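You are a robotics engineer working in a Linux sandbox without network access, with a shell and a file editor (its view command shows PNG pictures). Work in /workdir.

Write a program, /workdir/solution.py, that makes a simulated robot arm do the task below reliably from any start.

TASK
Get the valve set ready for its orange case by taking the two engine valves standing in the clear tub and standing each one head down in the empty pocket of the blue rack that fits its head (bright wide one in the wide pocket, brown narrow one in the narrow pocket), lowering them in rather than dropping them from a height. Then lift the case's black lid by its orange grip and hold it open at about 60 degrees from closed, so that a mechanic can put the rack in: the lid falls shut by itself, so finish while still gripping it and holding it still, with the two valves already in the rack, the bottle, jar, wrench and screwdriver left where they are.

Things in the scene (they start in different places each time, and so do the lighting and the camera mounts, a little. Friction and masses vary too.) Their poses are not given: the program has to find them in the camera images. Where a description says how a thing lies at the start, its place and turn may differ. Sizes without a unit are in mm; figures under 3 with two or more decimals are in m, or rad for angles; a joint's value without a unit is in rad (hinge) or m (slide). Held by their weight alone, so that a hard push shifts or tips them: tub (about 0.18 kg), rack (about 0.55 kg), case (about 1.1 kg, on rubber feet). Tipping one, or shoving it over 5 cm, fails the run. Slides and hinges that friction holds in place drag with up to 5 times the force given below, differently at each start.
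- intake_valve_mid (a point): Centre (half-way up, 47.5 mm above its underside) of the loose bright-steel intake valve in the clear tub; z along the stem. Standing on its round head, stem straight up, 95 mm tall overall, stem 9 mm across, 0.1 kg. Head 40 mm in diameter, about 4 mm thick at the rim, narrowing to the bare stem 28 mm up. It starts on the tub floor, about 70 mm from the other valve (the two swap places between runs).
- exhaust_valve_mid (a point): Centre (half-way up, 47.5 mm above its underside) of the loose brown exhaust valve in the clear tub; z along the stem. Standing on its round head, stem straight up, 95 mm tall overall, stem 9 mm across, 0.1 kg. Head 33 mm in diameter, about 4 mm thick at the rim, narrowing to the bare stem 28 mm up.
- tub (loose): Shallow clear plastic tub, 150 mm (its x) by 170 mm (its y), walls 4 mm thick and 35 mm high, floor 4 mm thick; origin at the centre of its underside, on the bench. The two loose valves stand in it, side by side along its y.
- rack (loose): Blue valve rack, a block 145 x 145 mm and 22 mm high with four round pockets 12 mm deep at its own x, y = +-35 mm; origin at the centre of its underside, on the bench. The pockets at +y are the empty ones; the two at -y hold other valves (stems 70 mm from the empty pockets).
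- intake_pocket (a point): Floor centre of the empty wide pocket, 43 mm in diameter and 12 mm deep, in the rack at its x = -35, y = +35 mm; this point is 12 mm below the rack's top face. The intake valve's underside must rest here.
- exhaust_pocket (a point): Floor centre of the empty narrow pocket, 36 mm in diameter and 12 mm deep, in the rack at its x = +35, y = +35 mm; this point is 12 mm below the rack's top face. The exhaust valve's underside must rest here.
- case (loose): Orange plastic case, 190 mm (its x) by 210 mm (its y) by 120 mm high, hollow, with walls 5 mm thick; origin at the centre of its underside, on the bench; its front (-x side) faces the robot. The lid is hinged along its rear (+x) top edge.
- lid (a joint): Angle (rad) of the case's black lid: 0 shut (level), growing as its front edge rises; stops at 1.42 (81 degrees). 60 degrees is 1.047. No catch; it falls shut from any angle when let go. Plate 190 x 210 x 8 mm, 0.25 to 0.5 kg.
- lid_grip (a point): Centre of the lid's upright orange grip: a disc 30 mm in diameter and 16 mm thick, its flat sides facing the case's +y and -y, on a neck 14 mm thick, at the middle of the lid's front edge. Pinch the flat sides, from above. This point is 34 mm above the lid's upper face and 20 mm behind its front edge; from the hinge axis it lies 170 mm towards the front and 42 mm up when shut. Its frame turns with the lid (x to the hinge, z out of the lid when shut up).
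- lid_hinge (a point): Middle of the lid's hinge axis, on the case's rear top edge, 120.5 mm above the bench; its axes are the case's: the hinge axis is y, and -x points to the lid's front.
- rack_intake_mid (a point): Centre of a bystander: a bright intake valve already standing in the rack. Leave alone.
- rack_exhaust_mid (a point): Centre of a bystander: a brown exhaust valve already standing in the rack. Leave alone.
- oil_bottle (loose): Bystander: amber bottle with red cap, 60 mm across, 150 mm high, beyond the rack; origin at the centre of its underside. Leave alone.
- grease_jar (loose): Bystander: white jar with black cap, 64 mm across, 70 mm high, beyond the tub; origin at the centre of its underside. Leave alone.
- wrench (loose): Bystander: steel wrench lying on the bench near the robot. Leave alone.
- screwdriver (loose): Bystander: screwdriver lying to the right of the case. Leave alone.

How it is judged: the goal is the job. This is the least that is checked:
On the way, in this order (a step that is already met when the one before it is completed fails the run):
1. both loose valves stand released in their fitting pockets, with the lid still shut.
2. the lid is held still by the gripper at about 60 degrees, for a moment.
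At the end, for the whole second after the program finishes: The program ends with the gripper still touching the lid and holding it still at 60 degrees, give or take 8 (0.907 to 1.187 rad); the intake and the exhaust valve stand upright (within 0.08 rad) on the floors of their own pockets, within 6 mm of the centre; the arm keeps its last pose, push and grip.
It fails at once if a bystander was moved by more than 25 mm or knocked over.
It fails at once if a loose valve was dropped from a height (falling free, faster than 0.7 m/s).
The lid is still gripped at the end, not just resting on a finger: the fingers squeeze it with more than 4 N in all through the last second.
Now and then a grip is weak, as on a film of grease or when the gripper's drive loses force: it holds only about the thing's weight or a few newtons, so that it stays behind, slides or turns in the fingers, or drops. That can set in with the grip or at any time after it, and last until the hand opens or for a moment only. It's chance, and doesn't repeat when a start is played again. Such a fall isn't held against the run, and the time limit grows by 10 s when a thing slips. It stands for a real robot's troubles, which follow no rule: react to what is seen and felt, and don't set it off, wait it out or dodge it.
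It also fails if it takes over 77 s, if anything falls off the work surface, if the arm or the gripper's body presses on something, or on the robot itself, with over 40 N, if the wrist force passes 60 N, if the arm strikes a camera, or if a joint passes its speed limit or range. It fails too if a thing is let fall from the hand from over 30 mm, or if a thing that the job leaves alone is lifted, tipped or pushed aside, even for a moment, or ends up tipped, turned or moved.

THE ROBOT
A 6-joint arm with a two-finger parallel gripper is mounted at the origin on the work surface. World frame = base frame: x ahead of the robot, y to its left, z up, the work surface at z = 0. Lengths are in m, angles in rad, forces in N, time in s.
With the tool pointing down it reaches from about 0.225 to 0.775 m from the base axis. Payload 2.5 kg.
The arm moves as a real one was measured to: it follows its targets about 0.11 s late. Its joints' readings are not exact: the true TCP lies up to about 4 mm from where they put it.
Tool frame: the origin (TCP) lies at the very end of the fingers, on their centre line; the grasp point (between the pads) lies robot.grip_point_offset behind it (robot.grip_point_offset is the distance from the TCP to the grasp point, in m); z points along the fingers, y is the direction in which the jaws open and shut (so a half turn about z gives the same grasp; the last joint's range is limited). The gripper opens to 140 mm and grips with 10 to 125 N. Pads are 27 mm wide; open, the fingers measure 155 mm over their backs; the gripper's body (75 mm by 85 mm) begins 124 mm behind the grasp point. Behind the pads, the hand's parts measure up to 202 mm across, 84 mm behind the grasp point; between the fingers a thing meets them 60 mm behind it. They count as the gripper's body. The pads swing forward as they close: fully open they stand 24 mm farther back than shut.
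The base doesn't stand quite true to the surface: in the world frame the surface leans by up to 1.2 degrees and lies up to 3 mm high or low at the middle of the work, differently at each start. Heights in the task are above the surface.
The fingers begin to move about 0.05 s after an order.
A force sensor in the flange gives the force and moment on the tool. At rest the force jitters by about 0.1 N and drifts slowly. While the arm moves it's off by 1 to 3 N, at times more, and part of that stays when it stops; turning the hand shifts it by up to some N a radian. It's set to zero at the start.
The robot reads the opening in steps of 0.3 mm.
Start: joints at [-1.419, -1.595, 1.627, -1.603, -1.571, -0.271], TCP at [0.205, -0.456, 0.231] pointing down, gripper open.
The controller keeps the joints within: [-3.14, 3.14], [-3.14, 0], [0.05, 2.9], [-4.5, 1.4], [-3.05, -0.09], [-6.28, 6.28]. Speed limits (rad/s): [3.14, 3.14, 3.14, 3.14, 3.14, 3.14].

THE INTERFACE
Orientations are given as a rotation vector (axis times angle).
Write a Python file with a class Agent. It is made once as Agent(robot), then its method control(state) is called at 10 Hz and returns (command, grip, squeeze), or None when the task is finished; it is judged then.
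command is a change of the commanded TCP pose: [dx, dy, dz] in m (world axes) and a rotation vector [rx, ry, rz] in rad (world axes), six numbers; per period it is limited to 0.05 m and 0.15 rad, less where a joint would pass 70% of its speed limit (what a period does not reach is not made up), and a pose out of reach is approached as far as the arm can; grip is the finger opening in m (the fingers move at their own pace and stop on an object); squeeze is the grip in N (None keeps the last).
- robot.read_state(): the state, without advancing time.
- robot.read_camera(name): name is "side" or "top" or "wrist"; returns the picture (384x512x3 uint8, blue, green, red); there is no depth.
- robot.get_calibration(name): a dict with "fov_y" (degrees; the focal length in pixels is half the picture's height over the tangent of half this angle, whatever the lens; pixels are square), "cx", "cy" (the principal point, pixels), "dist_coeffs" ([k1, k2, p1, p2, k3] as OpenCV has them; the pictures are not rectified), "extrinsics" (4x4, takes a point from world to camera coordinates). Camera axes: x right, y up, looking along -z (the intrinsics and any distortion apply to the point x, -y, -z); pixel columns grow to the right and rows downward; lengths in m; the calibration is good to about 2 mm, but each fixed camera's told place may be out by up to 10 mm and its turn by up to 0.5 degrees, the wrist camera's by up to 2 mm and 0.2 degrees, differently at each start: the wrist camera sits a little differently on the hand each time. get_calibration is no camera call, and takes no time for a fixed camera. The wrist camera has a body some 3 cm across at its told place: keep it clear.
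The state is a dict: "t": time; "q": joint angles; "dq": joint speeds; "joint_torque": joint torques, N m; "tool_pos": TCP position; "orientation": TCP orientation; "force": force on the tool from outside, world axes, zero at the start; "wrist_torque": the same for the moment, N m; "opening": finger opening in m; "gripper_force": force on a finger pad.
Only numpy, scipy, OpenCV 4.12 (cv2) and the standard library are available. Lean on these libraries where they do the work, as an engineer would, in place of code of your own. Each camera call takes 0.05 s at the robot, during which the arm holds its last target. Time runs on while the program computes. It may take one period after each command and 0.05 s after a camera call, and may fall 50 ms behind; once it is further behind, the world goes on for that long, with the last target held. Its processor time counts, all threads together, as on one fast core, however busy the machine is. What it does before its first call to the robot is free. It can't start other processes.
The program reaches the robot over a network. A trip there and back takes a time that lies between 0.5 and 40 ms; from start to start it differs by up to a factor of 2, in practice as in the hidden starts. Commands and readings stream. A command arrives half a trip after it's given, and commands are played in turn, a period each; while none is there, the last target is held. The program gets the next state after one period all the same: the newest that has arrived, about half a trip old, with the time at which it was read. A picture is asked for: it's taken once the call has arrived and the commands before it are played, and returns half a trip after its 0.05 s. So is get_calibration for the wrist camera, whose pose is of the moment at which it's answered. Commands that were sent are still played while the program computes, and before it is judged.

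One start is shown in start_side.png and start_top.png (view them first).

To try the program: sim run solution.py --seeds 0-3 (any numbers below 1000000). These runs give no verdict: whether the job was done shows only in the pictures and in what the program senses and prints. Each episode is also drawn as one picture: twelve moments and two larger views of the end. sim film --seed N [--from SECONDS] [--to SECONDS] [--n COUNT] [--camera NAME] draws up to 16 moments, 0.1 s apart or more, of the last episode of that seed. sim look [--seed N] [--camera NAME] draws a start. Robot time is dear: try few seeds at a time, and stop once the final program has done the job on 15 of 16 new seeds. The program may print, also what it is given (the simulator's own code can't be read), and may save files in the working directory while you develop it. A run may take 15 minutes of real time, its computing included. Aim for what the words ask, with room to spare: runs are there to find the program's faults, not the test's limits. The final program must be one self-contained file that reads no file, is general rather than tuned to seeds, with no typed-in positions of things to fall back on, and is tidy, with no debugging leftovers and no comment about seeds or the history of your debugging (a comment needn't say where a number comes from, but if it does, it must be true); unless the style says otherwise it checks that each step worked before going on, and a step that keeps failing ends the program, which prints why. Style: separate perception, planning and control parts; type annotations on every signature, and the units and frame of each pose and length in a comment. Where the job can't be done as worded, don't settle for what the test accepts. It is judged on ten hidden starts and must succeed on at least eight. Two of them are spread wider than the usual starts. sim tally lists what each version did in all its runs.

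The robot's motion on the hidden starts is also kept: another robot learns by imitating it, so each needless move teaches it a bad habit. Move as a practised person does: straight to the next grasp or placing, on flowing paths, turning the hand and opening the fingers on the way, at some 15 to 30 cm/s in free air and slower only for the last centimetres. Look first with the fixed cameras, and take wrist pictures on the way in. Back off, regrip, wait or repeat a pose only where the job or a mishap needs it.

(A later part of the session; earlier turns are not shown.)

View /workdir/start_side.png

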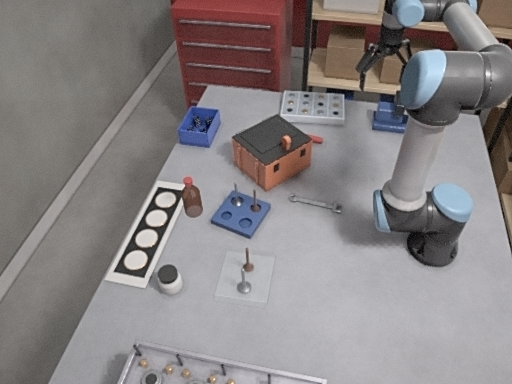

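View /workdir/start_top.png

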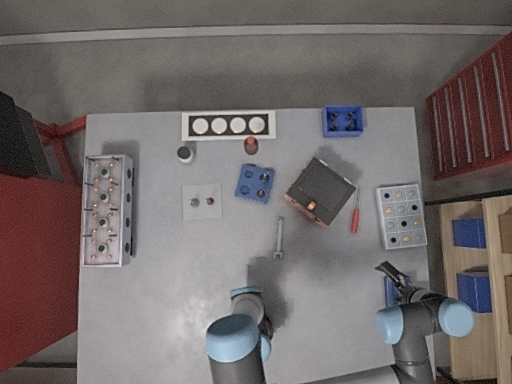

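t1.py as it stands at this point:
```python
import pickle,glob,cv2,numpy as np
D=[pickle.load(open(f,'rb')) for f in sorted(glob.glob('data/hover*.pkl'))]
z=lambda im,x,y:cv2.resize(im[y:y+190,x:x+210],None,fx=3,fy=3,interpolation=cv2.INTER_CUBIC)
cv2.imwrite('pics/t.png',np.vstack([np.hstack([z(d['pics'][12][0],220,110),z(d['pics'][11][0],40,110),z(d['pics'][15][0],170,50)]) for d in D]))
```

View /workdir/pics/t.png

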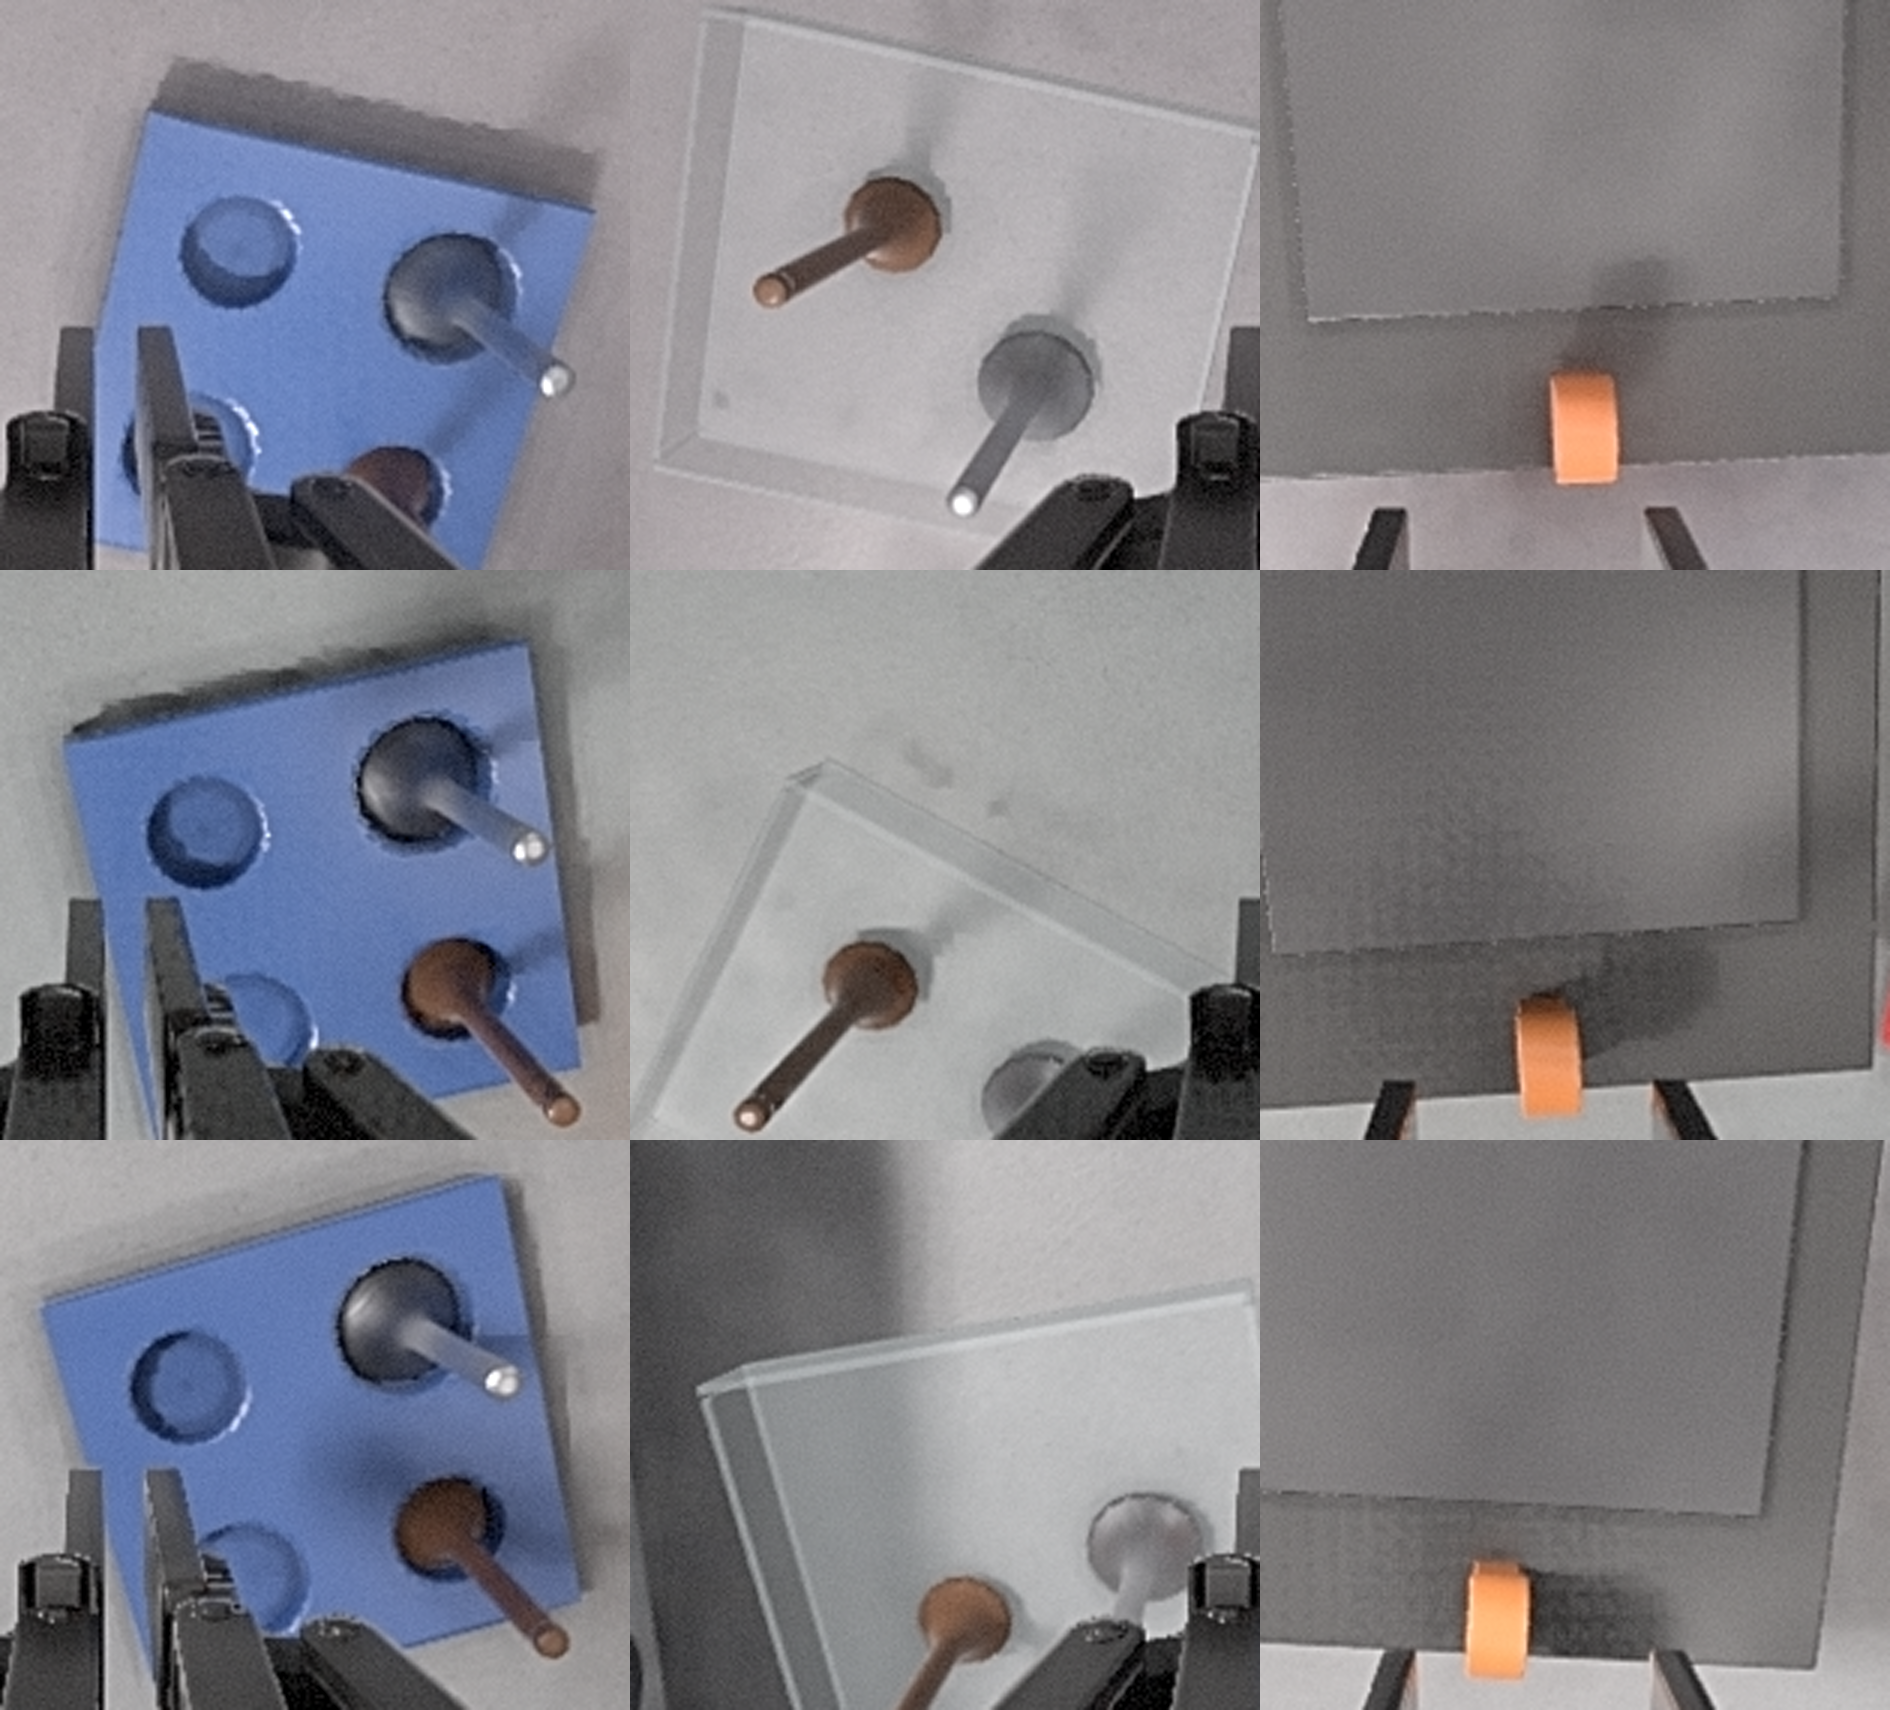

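```bash
cd /workdir; cat > perc.py <<'E'
"""Stand two engine valves in their rack pockets, then hold the case's lid open at 60 degrees.

Lengths are in m, angles in rad, forces in N, times in s and picture positions in pixels.
Frames: "world" is the robot's base frame; "tool" has its origin at the TCP, z along the
fingers and y along the jaws' travel. A yaw is a turn about the world's z axis.
"""
from __future__ import annotations

from collections.abc import Callable, Generator, Sequence
from dataclasses import dataclass
from functools import cached_property
from typing import Any

import cv2
import numpy as np
from scipy import ndimage
from scipy.optimize import least_squares
from scipy.spatial import ConvexHull
from scipy.spatial.transform import Rotation, Slerp

Array = np.ndarray
State = dict[str, Any]
Command = tuple[Array, float, float]  # pose change (world), finger opening (m), squeeze (N)

UP = np.array([0.0, 0.0, 1.0])


class TaskError(Exception):
    """A step has failed for good; the message says why."""


# ======================================================================================
# The things, as the task describes them
# ======================================================================================

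@dataclass(frozen=True)
class ValveKind:
    name: str
    head_radius: float    # m
    pocket_radius: float  # m
    pocket_x: float       # m, rack frame
    brown: bool


INTAKE = ValveKind("intake valve", 0.020, 0.0215, -0.035, brown=False)
EXHAUST = ValveKind("exhaust valve", 0.0165, 0.018, 0.035, brown=True)
VALVE_LENGTH, STEM_RADIUS, RIM_HEIGHT, NECK_HEIGHT = 0.095, 0.0045, 0.004, 0.028  # m
VALVE_SPACING = 0.070                                                   # m, in the tub
TUB_FLOOR, TUB_WALL = 0.004, 0.035                                      # m above the bench
RACK_HALF, RACK_HEIGHT, POCKET_DEPTH, POCKET_Y = 0.0725, 0.022, 0.012, 0.035  # m
HINGE_HEIGHT = 0.1205                                                   # m above the bench
GRIP_FROM_HINGE = np.array([-0.170, 0.0, 0.042])                        # m, lid frame
GRIP_RADIUS, GRIP_THICKNESS, GRIP_ABOVE_LID = 0.015, 0.016, 0.034       # m
LID_HALF = np.array([0.095, 0.105])                                     # m, lid frame x and y
LID_CENTRE_FROM_GRIP = 0.075                                            # m, along the lid's x
LID_GOAL = np.radians(60.0)
REACH = (0.225, 0.775)                                                  # m from the base axis


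def turn(yaw: float | Array) -> Array:
    """Rotation matrix (or a stack of them) about z."""
    return Rotation.from_rotvec(np.multiply.outer(yaw, UP)).as_matrix()


def unit(vectors: Array) -> Array:
    return vectors / np.maximum(np.linalg.norm(vectors, axis=-1, keepdims=True), 1e-9)


def wrap(angle: float) -> float:
    return float((angle + np.pi) % (2 * np.pi) - np.pi)


@dataclass(frozen=True)
class Pose:
    """A frame within another: origin (m) and rotation matrix."""
    position: Array
    rotation: Array

    def to_outer(self, points: Array) -> Array:
        return points @ self.rotation.T + self.position

    def to_inner(self, points: Array) -> Array:
        return (points - self.position) @ self.rotation

    def __matmul__(self, inner: Pose) -> Pose:
        return Pose(self.to_outer(inner.position), self.rotation @ inner.rotation)

    def inverse(self) -> Pose:
        return Pose(self.to_inner(np.zeros(3)), self.rotation.T)

    @property
    def yaw(self) -> float:
        return float(np.arctan2(self.rotation[1, 0], self.rotation[0, 0]))


# ======================================================================================
# Perception
# ======================================================================================

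def camera_pose(calibration: State) -> Pose:
    """The camera in the world, with OpenCV's axes (x right, y down, z ahead)."""
    matrix = np.linalg.inv(calibration["extrinsics"])
    return Pose(matrix[:3, 3], matrix[:3, :3] * [1, -1, -1])


def hand_mask(view: View, tool: Pose, opening: float) -> Array:
    """1 where the fingers don't hide the scene, 0 where they may."""
    mask = np.ones(view.image.shape[:2], np.uint8)
    gap = opening / 2
    links = [  # corners (half width in x, y, z), m, tool frame, for the finger on the +y side
        [(0.016, y, z) for y in (gap - 0.002, gap + 0.010) for z in (0.002, -0.07)],
        [(0.019, gap - 0.002, -0.06), (0.019, gap + 0.02, -0.06), (0.024, 0.0, -0.15), (0.024, 0.03, -0.15)],
        [(0.016, gap + 0.01, -0.065), (0.016, gap + 0.04, -0.065), (0.022, 0.03, -0.15), (0.022, 0.075, -0.135)],
    ]
    for link in links:
        for side in (-1, 1):
            corners = np.array([(sign * x, side * y, z) for x, y, z in link for sign in (-1, 1)])
            pixels = view.project(tool.to_outer(corners))
            cv2.fillConvexPoly(mask, cv2.convexHull(np.round(pixels).astype(np.int32)), 0)
    return mask


class View:
    """One picture, with the pose (world) and lens of the camera that took it."""

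    def __init__(self, image: Array, calibration: State, pose: Pose) -> None:
        self.image = image
        self.pose = pose
        self.focal = image.shape[0] / 2 / np.tan(np.radians(calibration["fov_y"]) / 2)
        self.centre = np.array([calibration["cx"], calibration["cy"]])
        self.distortion = np.asarray(calibration["dist_coeffs"], float)
        self.visible = np.ones(image.shape[:2], np.uint8)

    def project(self, points: Array) -> Array:
        """Pixels of world points of any array shape (cv2.projectPoints is too slow for dense searches)."""
        k1, k2, p1, p2, k3 = self.distortion
        local = self.pose.to_inner(points)
        depth = np.maximum(local[..., 2], 1e-3)
        x, y = np.clip(local[..., 0] / depth, -1.2, 1.2), np.clip(local[..., 1] / depth, -1.2, 1.2)
        r2 = x * x + y * y
        gain = 1 + r2 * (k1 + r2 * (k2 + r2 * k3)) + 2 * (p1 * y + p2 * x)
        return self.centre + self.focal * np.stack([x * gain + p2 * r2, y * gain + p1 * r2], -1)

    @staticmethod
    def lookup(layer: Array, pixels: Array) -> Array:
        """Values of a picture-sized layer at pixels; 0 outside the picture."""
        rows = pixels.reshape(-1, pixels.shape[-2], 2).astype(np.float32)
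        return cv2.remap(layer, rows, None, cv2.INTER_LINEAR).reshape(pixels.shape[:-1] + layer.shape[2:])

    def sample(self, layer: Array, points: Array) -> Array:
        return self.lookup(layer, self.project(points))

    @cached_property
    def colour(self) -> Array:
        """The picture, scaled so that its prevailing grey (the bench) is (1, 1, 1)."""
        image = self.image.astype(np.float32) + 4
        pixels = image[::6, ::6].reshape(-1, 3)
        level = pixels.mean(1, keepdims=True)
        tint = np.median(pixels / level, axis=0)
        return image / (tint * np.percentile(level, 65)).astype(np.float32)

    @cached_property
    def brightness(self) -> Array:
        """Logarithm of the brightness, so that steps don't depend on the lighting."""
        return cv2.GaussianBlur(np.log(cv2.cvtColor(self.colour, cv2.COLOR_BGR2GRAY)), (0, 0), 0.7)

    @cached_property
    def blueness(self) -> Array:
        """Blue minus red: 0 for grey, in or out of shadow."""
        return cv2.GaussianBlur(self.colour[..., 0] - self.colour[..., 2], (0, 0), 0.7)

    @cached_property
    def warmth(self) -> Array:
        """Red minus blue as a share of all light: above 0 for brown and orange, below for blue."""
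        return -self.blueness / cv2.GaussianBlur(self.colour @ np.ones(3, np.float32), (0, 0), 0.7)


@dataclass(frozen=True)
class Edges:
    """Points on a thing's outline (m, world), the outward directions there, and how to see them."""
    points: Array
    outward: Array
    layer: str = "brightness"  # name of the View layer in which the edge is a step
    sign: int = 0              # +1: the layer rises outward, -1: it falls, 0: either
    step: float = 0.02         # smallest slope of the layer, per pixel, that counts as an edge


Outline = Callable[[Array, Array], list[Edges]]  # (parameters, camera position in the world) -> edges


def edge_pixels(view: View, edges: Edges) -> tuple[Array, Array]:
    """Where the edge points appear, and the outward normals in the picture."""
    pixels = view.project(edges.points)
    return pixels, unit(view.project(edges.points + 1e-3 * edges.outward) - pixels)


def edge_strength(view: View, edges: Edges, shifts: Array) -> Array:
    """How well the edges match the picture (0 to 1) for each shift (m, world) of the thing."""
    _, normals = edge_pixels(view, edges)
    pixels = view.project(edges.points + shifts[:, None])
    layer = getattr(view, edges.layer)
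    gradient = np.dstack([cv2.Sobel(layer, -1, 1, 0), cv2.Sobel(layer, -1, 0, 1)]) / 8 * view.visible[..., None]
    slope = view.lookup(gradient, pixels)
    across = np.sum(slope * normals, -1)
    along = np.abs(slope[..., 0] * normals[:, 1] - slope[..., 1] * normals[:, 0])
    across = across * edges.sign if edges.sign else np.abs(across)
    return np.clip((across - along) / (2 * edges.step), 0, 1).mean(-1)


def trace_edges(view: View, edges: Edges, span: float) -> tuple[Array, Array, Array, Array]:
    """Look `span` pixels to either side of each edge point for the steepest step.

    Returns the steps' pixels, the normals, which points were in sight, and which had a step.
    """
    pixels, normals = edge_pixels(view, edges)
    offsets = np.arange(-span - 1, span + 1.01, 0.5)
    lines = pixels[:, None] + offsets[:, None] * normals[:, None]
    slope = np.gradient(view.lookup(getattr(view, edges.layer), lines), 0.5, axis=1)
    slope = slope * edges.sign if edges.sign else np.abs(slope)
    peak = 1 + np.argmax((slope * np.exp(-0.5 * (offsets / (1.5 * span)) ** 2))[:, 1:-1], axis=1)
    before, at, after = (slope[np.arange(len(peak)), peak + k] for k in (-1, 0, 1))
    fraction = np.clip((after - before) / np.maximum(2 * (2 * at - before - after), 1e-6), -1, 1)
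    found = pixels + (offsets[peak] + 0.5 * fraction)[:, None] * normals
    in_sight = view.lookup(view.visible.astype(np.float32), lines).min(1) > 0.99
    return found, normals, in_sight, in_sight & (at > edges.step)


def fit_outline(views: Sequence[View], outline: Outline, guess: Array, spread: Array,
                spans: Sequence[float]) -> tuple[Array, float]:
    """Fit a thing's parameters so that its outline lies on the pictures' edges.

    `spread` is the standard deviation of the guess. Returns the parameters and the share
    of the outline in sight that lies on an edge.
    """
    values, share = guess, 0.0
    for span in spans:
        traces = [[trace_edges(view, edges, span) for edges in outline(values, view.pose.position)]
                  for view in views]
        found, normals, in_sight, seen = (np.concatenate(part) for part in zip(*sum(traces, [])))
        if seen.sum() < 8:
            return guess, 0.0

        def pixels_at(trial: Array) -> Array:
            return np.concatenate([view.project(edges.points) for view in views
                                   for edges in outline(trial, view.pose.position)])

        now = pixels_at(values)
        miss = np.sum((now - found) * normals, -1)[seen]
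        slopes = np.stack([np.sum((pixels_at(values + 1e-3 * nudge) - now) * normals, -1)[seen] * 1e3
                           for nudge in np.diag(spread)], -1)
        matrix = np.vstack([slopes, np.eye(len(guess))])
        offset = np.concatenate([miss, (values - guess) / spread])
        result = least_squares(lambda x: matrix @ x + offset, np.zeros(len(guess)), jac=lambda x: matrix.copy(),
                               loss="cauchy", f_scale=span / 3, max_nfev=12)
        values = values + result.x * spread
        share = float(np.sum(np.abs(result.fun[:len(miss)]) < 1.2) / in_sight.sum())
    return values, share


def circle(count: int) -> Array:
    """Unit vectors evenly spread about z."""
    angles = (np.arange(count) + 0.5) * 2 * np.pi / count
    return np.stack([np.cos(angles), np.sin(angles), np.zeros(count)], -1)


def rectangle(half: Array, count: int) -> tuple[Array, Array]:
    """`count` points on each side of a rectangle about z (m), and their outward normals."""
    normals = np.repeat([[1.0, 0, 0], [0, 1, 0], [-1, 0, 0], [0, -1, 0]], count, axis=0)
    along = np.cross(UP, normals) * np.tile(np.linspace(-0.88, 0.88, count), 4)[:, None]
    return (normals + along) * [half[0], half[1], 0], normals


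def level_pose(values: Array) -> Pose:
    """Pose (world) from x, y, z and yaw."""
    return Pose(values[:3], turn(values[3]))


def facing(points: Array, normals: Array, eye: Array) -> Array:
    """A column of 1 where a surface faces the eye, and 0 where it doesn't."""
    return (np.sum((eye - points) * normals, -1, keepdims=True) > 0).astype(float)


def rack_outline(values: Array, eye: Array) -> list[Edges]:
    """The rack's silhouette and its empty pockets' rims; the parameters place its top face's centre."""
    pose = level_pose(values)
    points, normals = rectangle(np.full(2, RACK_HALF), 20)
    points = points - facing(points, normals, pose.to_inner(eye)) * RACK_HEIGHT * UP
    ring = circle(28)
    rims = np.vstack([ring * kind.pocket_radius + [kind.pocket_x, POCKET_Y, 0] for kind in (INTAKE, EXHAUST)])
    return [Edges(pose.to_outer(points), normals @ pose.rotation.T, "blueness", -1, 0.03),
            Edges(pose.to_outer(rims), np.vstack([ring, ring]) @ pose.rotation.T, "brightness", 1)]


def valve_outline(kind: ValveKind, base: Array, axis: Array, eye: Array) -> list[Edges]:
    """Head, stem and tip of a valve whose underside is centred on `base` and whose stem runs along `axis` (world)."""
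    sideways = unit(np.cross(axis, eye - base))
    ring = circle(36) @ np.stack([np.cross(sideways, axis), sideways, axis])
    rim = base + kind.head_radius * ring
    rim = rim + (1 - facing(rim, ring, eye)) * RIM_HEIGHT * axis
    flanks = np.repeat([sideways, -sideways], 9, axis=0)
    stem = base + np.tile(np.linspace(0.040, VALVE_LENGTH - 0.004, 9), 2)[:, None] * axis + STEM_RADIUS * flanks
    away = ring[12:24:2]
    tip = base + VALVE_LENGTH * axis + STEM_RADIUS * away
    return [Edges(rim, ring), Edges(np.vstack([stem, tip]), np.vstack([flanks, away]))]
E
cat > t2.py <<'E'
from perc import *
import pickle,glob,time
np.set_printoptions(precision=2,suppress=True,linewidth=150)
D=[pickle.load(open(f,'rb')) for f in sorted(glob.glob('data/hover*.pkl'))]
def tp(s): return Pose(s['tool_pos'],Rotation.from_rotvec(s['orientation']).as_matrix())
def mk(d,i,lag):
    im,t0,a=d['pics'][i]
    L=d['log'];ts=np.array([s['t'] for s in L]);ts,k=np.unique(ts,return_index=True);L=[L[j] for j in k]
    t=a['t']-lag
    from scipy.interpolate import CubicSpline
    P=CubicSpline(ts,[s['tool_pos'] for s in L])
    tool=Pose(P(t),Slerp(ts,Rotation.from_rotvec([s['orientation'] for s in L]))(t).as_matrix())
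    v=View(im,d['cal'],tool@(tp(d['st']).inverse()@camera_pose(d['cal']))); v.visible=hand_mask(v,tool,a['opening']); v.vel=P(t,1)
    return v
def draw(v,es):
    im=cv2.resize((v.image*(.6+.4*v.visible[...,None])).astype('u1'),None,fx=2,fy=2,interpolation=cv2.INTER_CUBIC)
    for e in es:
        for p in v.project(e.points): cv2.circle(im,tuple(np.round(p*2+.5).astype(int)),1,(0,255,255),-1)
    return im
if __name__=='__main__':
  ims=[]
  for d in D:
    g=np.r_[d['rk'][0],d['rk'][1]]
    for i in (3,4,5,6,11,12,13,14):
        v=mk(d,i,.05);t=time.time()
        x,sh=fit_outline([v],rack_outline,g,np.array([.02,.02,.01,.1]),(14,8,4,2,2))
        print(i,x*1000,round(sh,2),v.vel,round(time.time()-t,3))
        if i in(4,13): ims.append(draw(v,rack_outline(x,v.pose.position)))
    for i in (5,6,7,8,9,10,11):
        v=mk(d,i,.05); b=d['b'][0]*[1,1,0]+[0,0,.004]
        S=np.array([[x,y,0] for x in np.arange(-.03,.03,.0015) for y in np.arange(-.03,.03,.0015)])
        sc=sum(edge_strength(v,e,S)*w for e,w in zip(valve_outline(EXHAUST,b,UP,v.pose.position),(.65,.35)))
        b=b+S[sc.argmax()]
        x,sh=fit_outline([v],lambda x,eye:valve_outline(EXHAUST,x,UP,eye),b,np.array([.01,.01,.01]),(3,2,2))
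        print(' v',i,x*1000,round(sh,2),round(sc.max(),2),v.vel)
  cv2.imwrite('pics/t.png',np.vstack([np.hstack(ims[i:i+2]) for i in (0,2)]))
E
python3 t2.py
```

View /workdir/pics/t.png

```text
3 [ 543.29    9.79   15.18 -214.68] 1.0 [ 0.17  0.34 -0.  ] 0.023
4 [ 543.8     9.7    20.31 -211.21] 1.0 [ 0.16  0.31 -0.  ] 0.017
5 [ 542.68    6.14   20.74 -212.6 ] 0.8 [ 0.13  0.26 -0.  ] 0.017
6 [ 542.95    5.57   20.85 -213.32] 0.94 [ 0.08  0.17 -0.  ] 0.015
11 [ 541.64    0.93   18.3  -209.82] 0.9 [-0.01 -0.26 -0.  ] 0.017
12 [ 540.36    3.92   16.92 -219.59] 0.84 [-0.   -0.17  0.  ] 0.017
13 [ 539.99    5.17   19.42 -215.74] 0.77 [ 0. -0. -0.] 0.016
14 [ 539.34    4.18   19.34 -224.96] 0.82 [-0.09 -0.28 -0.  ] 0.017
 v 5 [591.46 293.77 -15.08] 0.72 0.81 [ 0.13  0.26 -0.  ]
 v 6 [590.06 289.58 -14.21] 0.85 0.81 [ 0.08  0.17 -0.  ]
 v 7 [589.16 287.09 -15.94] 0.87 0.87 [-0.   -0.   -0.13]
 v 8 [588.93 287.07 -16.97] 0.9 0.83 [-0.   -0.   -0.16]
 v 9 [589.01 286.99 -15.45] 0.92 0.83 [ 0.  0. -0.]
 v 10 [588.34 289.28 -17.37] 0.93 0.84 [-0.   -0.21 -0.  ]
 v 11 [588.6  290.91 -13.73] 0.8 0.81 [-0.01 -0.26 -0.  ]
3 [587.26   6.02  22.97 230.26] 0.84 [ 0.15  0.34 -0.  ] 0.016
4 [587.     4.39  22.86 222.39] 1.0 [ 0.14  0.32 -0.  ] 0.015
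5 [587.59   2.95  21.57 218.75] 0.98 [ 0.11  0.26 -0.  ] 0.015
6 [586.99   1.02  22.26 219.07] 0.97 [ 0.07  0.17 -0.  ] 0.014
11 [586.65   0.02  19.64 225.46] 0.9 [ 0.09 -0.27  0.  ] 0.015
12 [585.04   1.1   22.65 225.23] 0.78 [ 0.05 -0.17 -0.  ] 0.015
13 [584.06   0.67  22.64 230.35] 0.91 [-0.  0. -0.] 0.015
14 [585.22   4.3   22.95 222.58] 0.97 [-0.19 -0.25 -0.  ] 0.016
 v 5 [526.81 308.29 -12.15] 0.98 0.91 [ 0.11  0.26 -0.  ]
 v 6 [524.7  301.26 -13.11] 0.92 0.87 [ 0.07  0.17 -0.  ]
 v 7 [524.99 299.8  -10.45] 0.87 0.87 [-0.   -0.   -0.13]
 v 8 [525.24 299.63  -8.01] 0.82 0.86 [-0.   -0.   -0.16]
 v 9 [525.59 299.47  -6.21] 0.78 0.89 [0. 0. 0.]
 v 10 [523.96 301.57  -8.12] 0.89 0.76 [ 0.07 -0.21  0.  ]
 v 11 [518.09 309.76 -16.54] 0.96 0.78 [ 0.09 -0.27  0.  ]
3 [542.68 188.32   6.12 290.74] 0.69 [ 0.11  0.39 -0.  ] 0.016
4 [538.82 179.15  20.95 292.44] 0.97 [ 0.1   0.37 -0.  ] 0.015
5 [539.02 176.53  19.22 282.44] 0.95 [ 0.08  0.3  -0.  ] 0.015
6 [539.35 175.59  20.17 283.12] 0.97 [ 0.05  0.19 -0.  ] 0.014
11 [539.05 172.81  19.07 282.25] 0.88 [ 0.13 -0.22  0.  ] 0.015
12 [537.24 174.04  21.73 282.69] 0.78 [ 0.08 -0.14 -0.  ] 0.015
13 [535.86 174.46  22.07 283.7 ] 0.91 [-0.  0. -0.] 0.015
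14 [537.39 174.62  22.1  285.02] 0.85 [-0.04 -0.33 -0.  ] 0.016
 v 5 [428.55 435.4  -21.98] 0.92 0.88 [ 0.08  0.3  -0.  ]
 v 6 [429.87 425.69  -7.82] 0.87 0.82 [ 0.05  0.19 -0.  ]
 v 7 [429.89 422.44  -6.16] 0.9 0.9 [-0.   -0.   -0.13]
 v 8 [430.11 422.71  -4.46] 0.92 0.86 [-0.   -0.   -0.16]
 v 9 [429.63 422.68  -5.1 ] 0.92 0.9 [-0.  0.  0.]
 v 10 [431.06 422.6    1.78] 1.0 0.36 [ 0.11 -0.17  0.  ]
 v 11 [466.5 422.    4. ] 0.0 0.14 [ 0.13 -0.22  0.  ]
```

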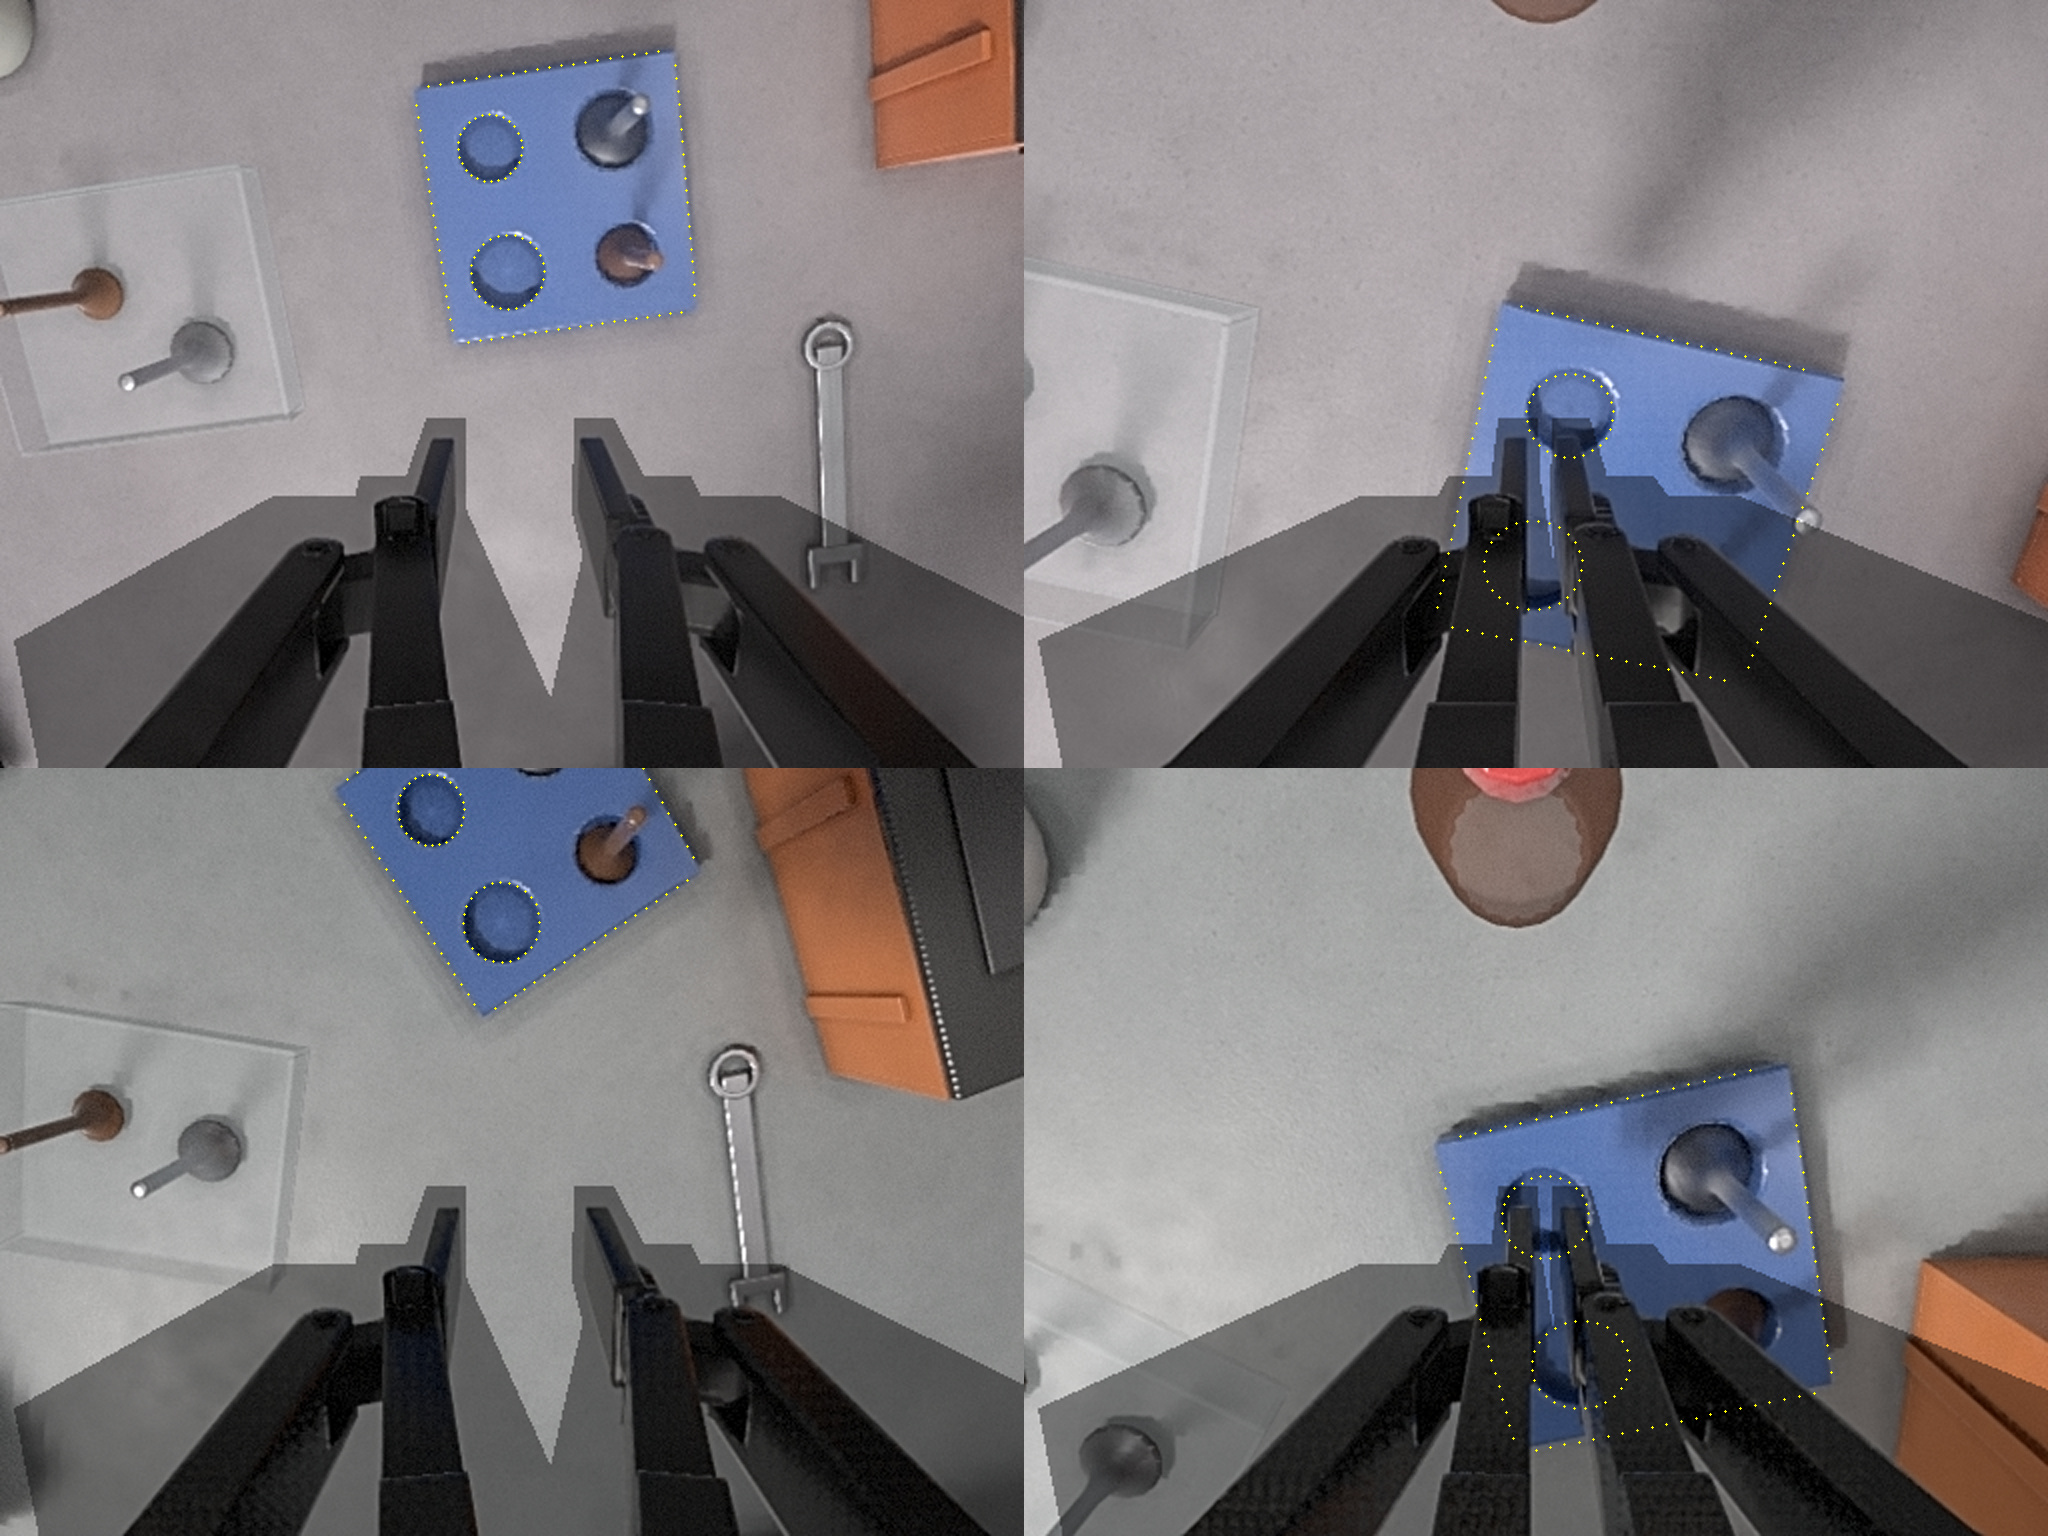

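```bash
cd /workdir; python3 - <<'E'
s=open('perc.py').read()
s=s.replace('''        """Logarithm of the brightness, so that steps don't depend on the lighting."""
        return cv2.GaussianBlur(np.log(cv2.cvtColor(self.colour, cv2.COLOR_BGR2GRAY)), (0, 0), 0.7)''','''        return cv2.GaussianBlur(cv2.cvtColor(self.colour, cv2.COLOR_BGR2GRAY), (0, 0), 0.7)''')
s=s.replace("step: float = 0.02 ","step: float = 0.015")
s=s.replace('''    points = points - facing(points, normals, pose.to_inner(eye)) * RACK_HEIGHT * UP
''','')
s=s.replace("""        [(0.016, y, z) for y in (gap - 0.002, gap + 0.010) for z in (0.002, -0.07)],
        [(0.019, gap - 0.002, -0.06), (0.019, gap + 0.02, -0.06), (0.024, 0.0, -0.15), (0.024, 0.03, -0.15)],
        [(0.016, gap + 0.01, -0.065), (0.016, gap + 0.04, -0.065), (0.022, 0.03, -0.15), (0.022, 0.075, -0.135)],""",
"""        [(0.013, y, z) for y in (gap - 0.002, gap + 0.009) for z in (0.0, -0.07)],
        [(0.016, gap - 0.002, -0.055), (0.016, gap + 0.018, -0.055), (0.020, 0.0, -0.15), (0.020, 0.03, -0.15)],
        [(0.009, gap + 0.01, -0.055), (0.009, gap + 0.04, -0.055), (0.012, 0.02, -0.15), (0.012, 0.06, -0.135)],""")
open('perc.py','w').write(s)
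E
cat > t3.py <<'E'
from t2 import *
ims=[]
for d in D:
    g=np.r_[d['rk'][0],d['rk'][1]]
    for i in (4,5,6,11,12,13,14):
        v=mk(d,i,.058)
        x,sh=fit_outline([v],rack_outline,g,np.array([.02,.02,.01,.1]),(14,8,4,2,2))
        x2,sh2=fit_outline([v],lambda x,e:rack_outline(x,e)[1:],x,np.array([.02,.02,1e-5,1e-5]),(3,2,2))
        print(i,x*1000,round(sh,2),(x2-x)[:2]*1000,v.vel)
        if i in(4,11,12,13):
            u=np.arange(.085,-.085,-.0004);X,Y=np.meshgrid(u,u,indexing='ij')
            im=v.sample((v.image*(.7+.3*v.visible[...,None])).astype('u1'),level_pose(x).to_outer(np.stack([X,Y,0*X],-1)))
            for e in rack_outline(np.zeros(4),UP):
                for p in e.points: cv2.circle(im,(round((.085-p[1])/.0004),round((.085-p[0])/.0004)),1,(0,255,255),-1)
            ims.append(im)
    b=d['b'][0]*[1,1,0]+[0,0,.004];v=mk(d,9,.058)
    S=np.array([[x,y,0] for x in np.arange(-.03,.03,.0015) for y in np.arange(-.03,.03,.0015)])
    b=b+S[sum(edge_strength(v,e,S)*w for e,w in zip(valve_outline(EXHAUST,b,UP,v.pose.position),(.65,.35))).argmax()]
    for I in ([5],[6],[7],[8],[9],[10],[11],[5,9],[6,9],[9,11],[9,10]):
        x,sh=fit_outline([mk(d,i,.058) for i in I],lambda x,eye:valve_outline(EXHAUST,x,UP,eye)[:1],b,np.array([.01,.01,.03]),(5,3,2,2))
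        print(' v',I,x*1000,round(sh,2))
cv2.imwrite('pics/t.png',np.vstack([np.hstack(ims[i:i+4]) for i in (0,4,8)]))
E
python3 t3.py
```

View /workdir/pics/t.png

```text
4 [ 542.29    6.96   20.5  -214.2 ] 1.0 [ 0.08 -0.02] [ 0.16  0.32 -0.  ]
5 [ 541.48    5.04   22.36 -212.52] 0.98 [ 0.14 -0.34] [ 0.13  0.26 -0.  ]
6 [ 542.19    5.09   21.89 -210.99] 0.97 [0.23 0.19] [ 0.09  0.17 -0.  ]
11 [ 543.1     5.09   21.87 -210.38] 0.95 [0.23 0.09] [-0.01 -0.26 -0.  ]
12 [ 542.65    6.19   21.25 -212.52] 1.0 [0.   0.06] [-0.   -0.17  0.  ]
13 [ 542.59    4.72   20.08 -213.92] 0.98 [-0.    0.01] [ 0. -0. -0.]
14 [ 540.36    4.54   22.9  -219.06] 0.98 [-0.07 -0.14] [-0.09 -0.29 -0.  ]
 v [5] [590.35 291.38 -15.03] 0.92
 v [6] [589.81 287.86  -9.51] 0.97
 v [7] [589.87 287.49  -9.53] 0.97
 v [8] [590.08 287.44  -8.11] 0.89
 v [9] [590.04 287.43  -9.26] 0.92
 v [10] [589.57 290.06  -9.7 ] 0.94
 v [11] [587.83 293.11 -15.18] 0.97
 v [5, 9] [590.86 287.86  -3.72] 0.94
 v [6, 9] [590.11 287.58  -8.32] 0.96
 v [9, 11] [591.11 287.89  -2.06] 0.82
 v [9, 10] [591.9  288.51   0.74] 0.83
4 [585.62   1.36  23.31 219.6 ] 1.0 [0.02 0.05] [ 0.14  0.32 -0.  ]
5 [586.03   2.03  23.96 221.19] 0.83 [ 0.24 -0.5 ] [ 0.12  0.26 -0.  ]
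6 [585.86   0.56  23.44 220.85] 0.76 [0.39 0.23] [ 0.07  0.17 -0.  ]
11 [587.74   4.98  24.06 225.47] 0.86 [ 0.05 -0.55] [ 0.09 -0.27  0.  ]
12 [587.36   3.    22.78 228.16] 0.97 [-0.52 -0.1 ] [ 0.06 -0.17 -0.  ]
13 [587.68   1.68  22.87 228.56] 1.0 [-0.22 -0.25] [-0.  0. -0.]
14 [586.58   4.39  26.46 221.89] 0.99 [-0.01  0.07] [-0.19 -0.25 -0.  ]
 v [5] [526.56 304.55  -7.11] 0.94
 v [6] [525.3 299.4  -5.9] 0.92
 v [7] [525.5  300.02  -7.06] 0.94
 v [8] [525.68 299.97  -5.12] 0.97
 v [9] [525.88 299.84  -5.04] 0.92
 v [10] [524.15 303.1   -5.64] 0.94
 v [11] [519.32 310.3  -11.92] 0.94
 v [5, 9] [527.81 300.35   4.67] 0.89
 v [6, 9] [524.99 299.7   -8.27] 0.93
 v [9, 11] [529.16 300.53  10.28] 0.58
 v [9, 10] [528.52 300.82   7.88] 0.71
4 [537.18 174.98  23.72 281.11] 0.99 [-0.02  0.04] [ 0.1   0.37 -0.  ]
5 [537.95 175.01  22.12 282.11] 0.99 [ 0.04 -0.12] [ 0.08  0.31 -0.  ]
6 [538.44 175.17  22.2  282.49] 0.96 [ 0.  -0.3] [ 0.05  0.2  -0.  ]
11 [538.86 176.56  22.31 285.92] 0.96 [-0.07 -0.41] [ 0.14 -0.22  0.  ]
12 [539.02 175.94  22.1  283.49] 0.98 [-0.53 -0.21] [ 0.09 -0.14 -0.  ]
13 [539.52 175.59  22.28 283.8 ] 1.0 [-0.51 -0.21] [-0.  0. -0.]
14 [538.71 174.64  25.84 278.32] 0.99 [0.02 0.02] [-0.04 -0.33 -0.  ]
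 v [5] [429.45 429.6  -12.06] 0.94
 v [6] [430.07 423.89  -4.5 ] 0.94
 v [7] [430.14 422.81  -3.56] 0.94
 v [8] [429.91 422.96  -3.99] 0.94
 v [9] [429.68 423.02  -4.86] 0.92
 v [10] [429.55 424.18  -1.25] 1.0
 v [11] [427.04 426.75  -1.99] 1.0
 v [5, 9] [431.51 423.38   3.54] 0.88
 v [6, 9] [430.72 423.27  -0.71] 0.93
 v [9, 11] [431.95 423.3    6.13] 0.8
 v [9, 10] [431.4  423.45   4.04] 0.93
```

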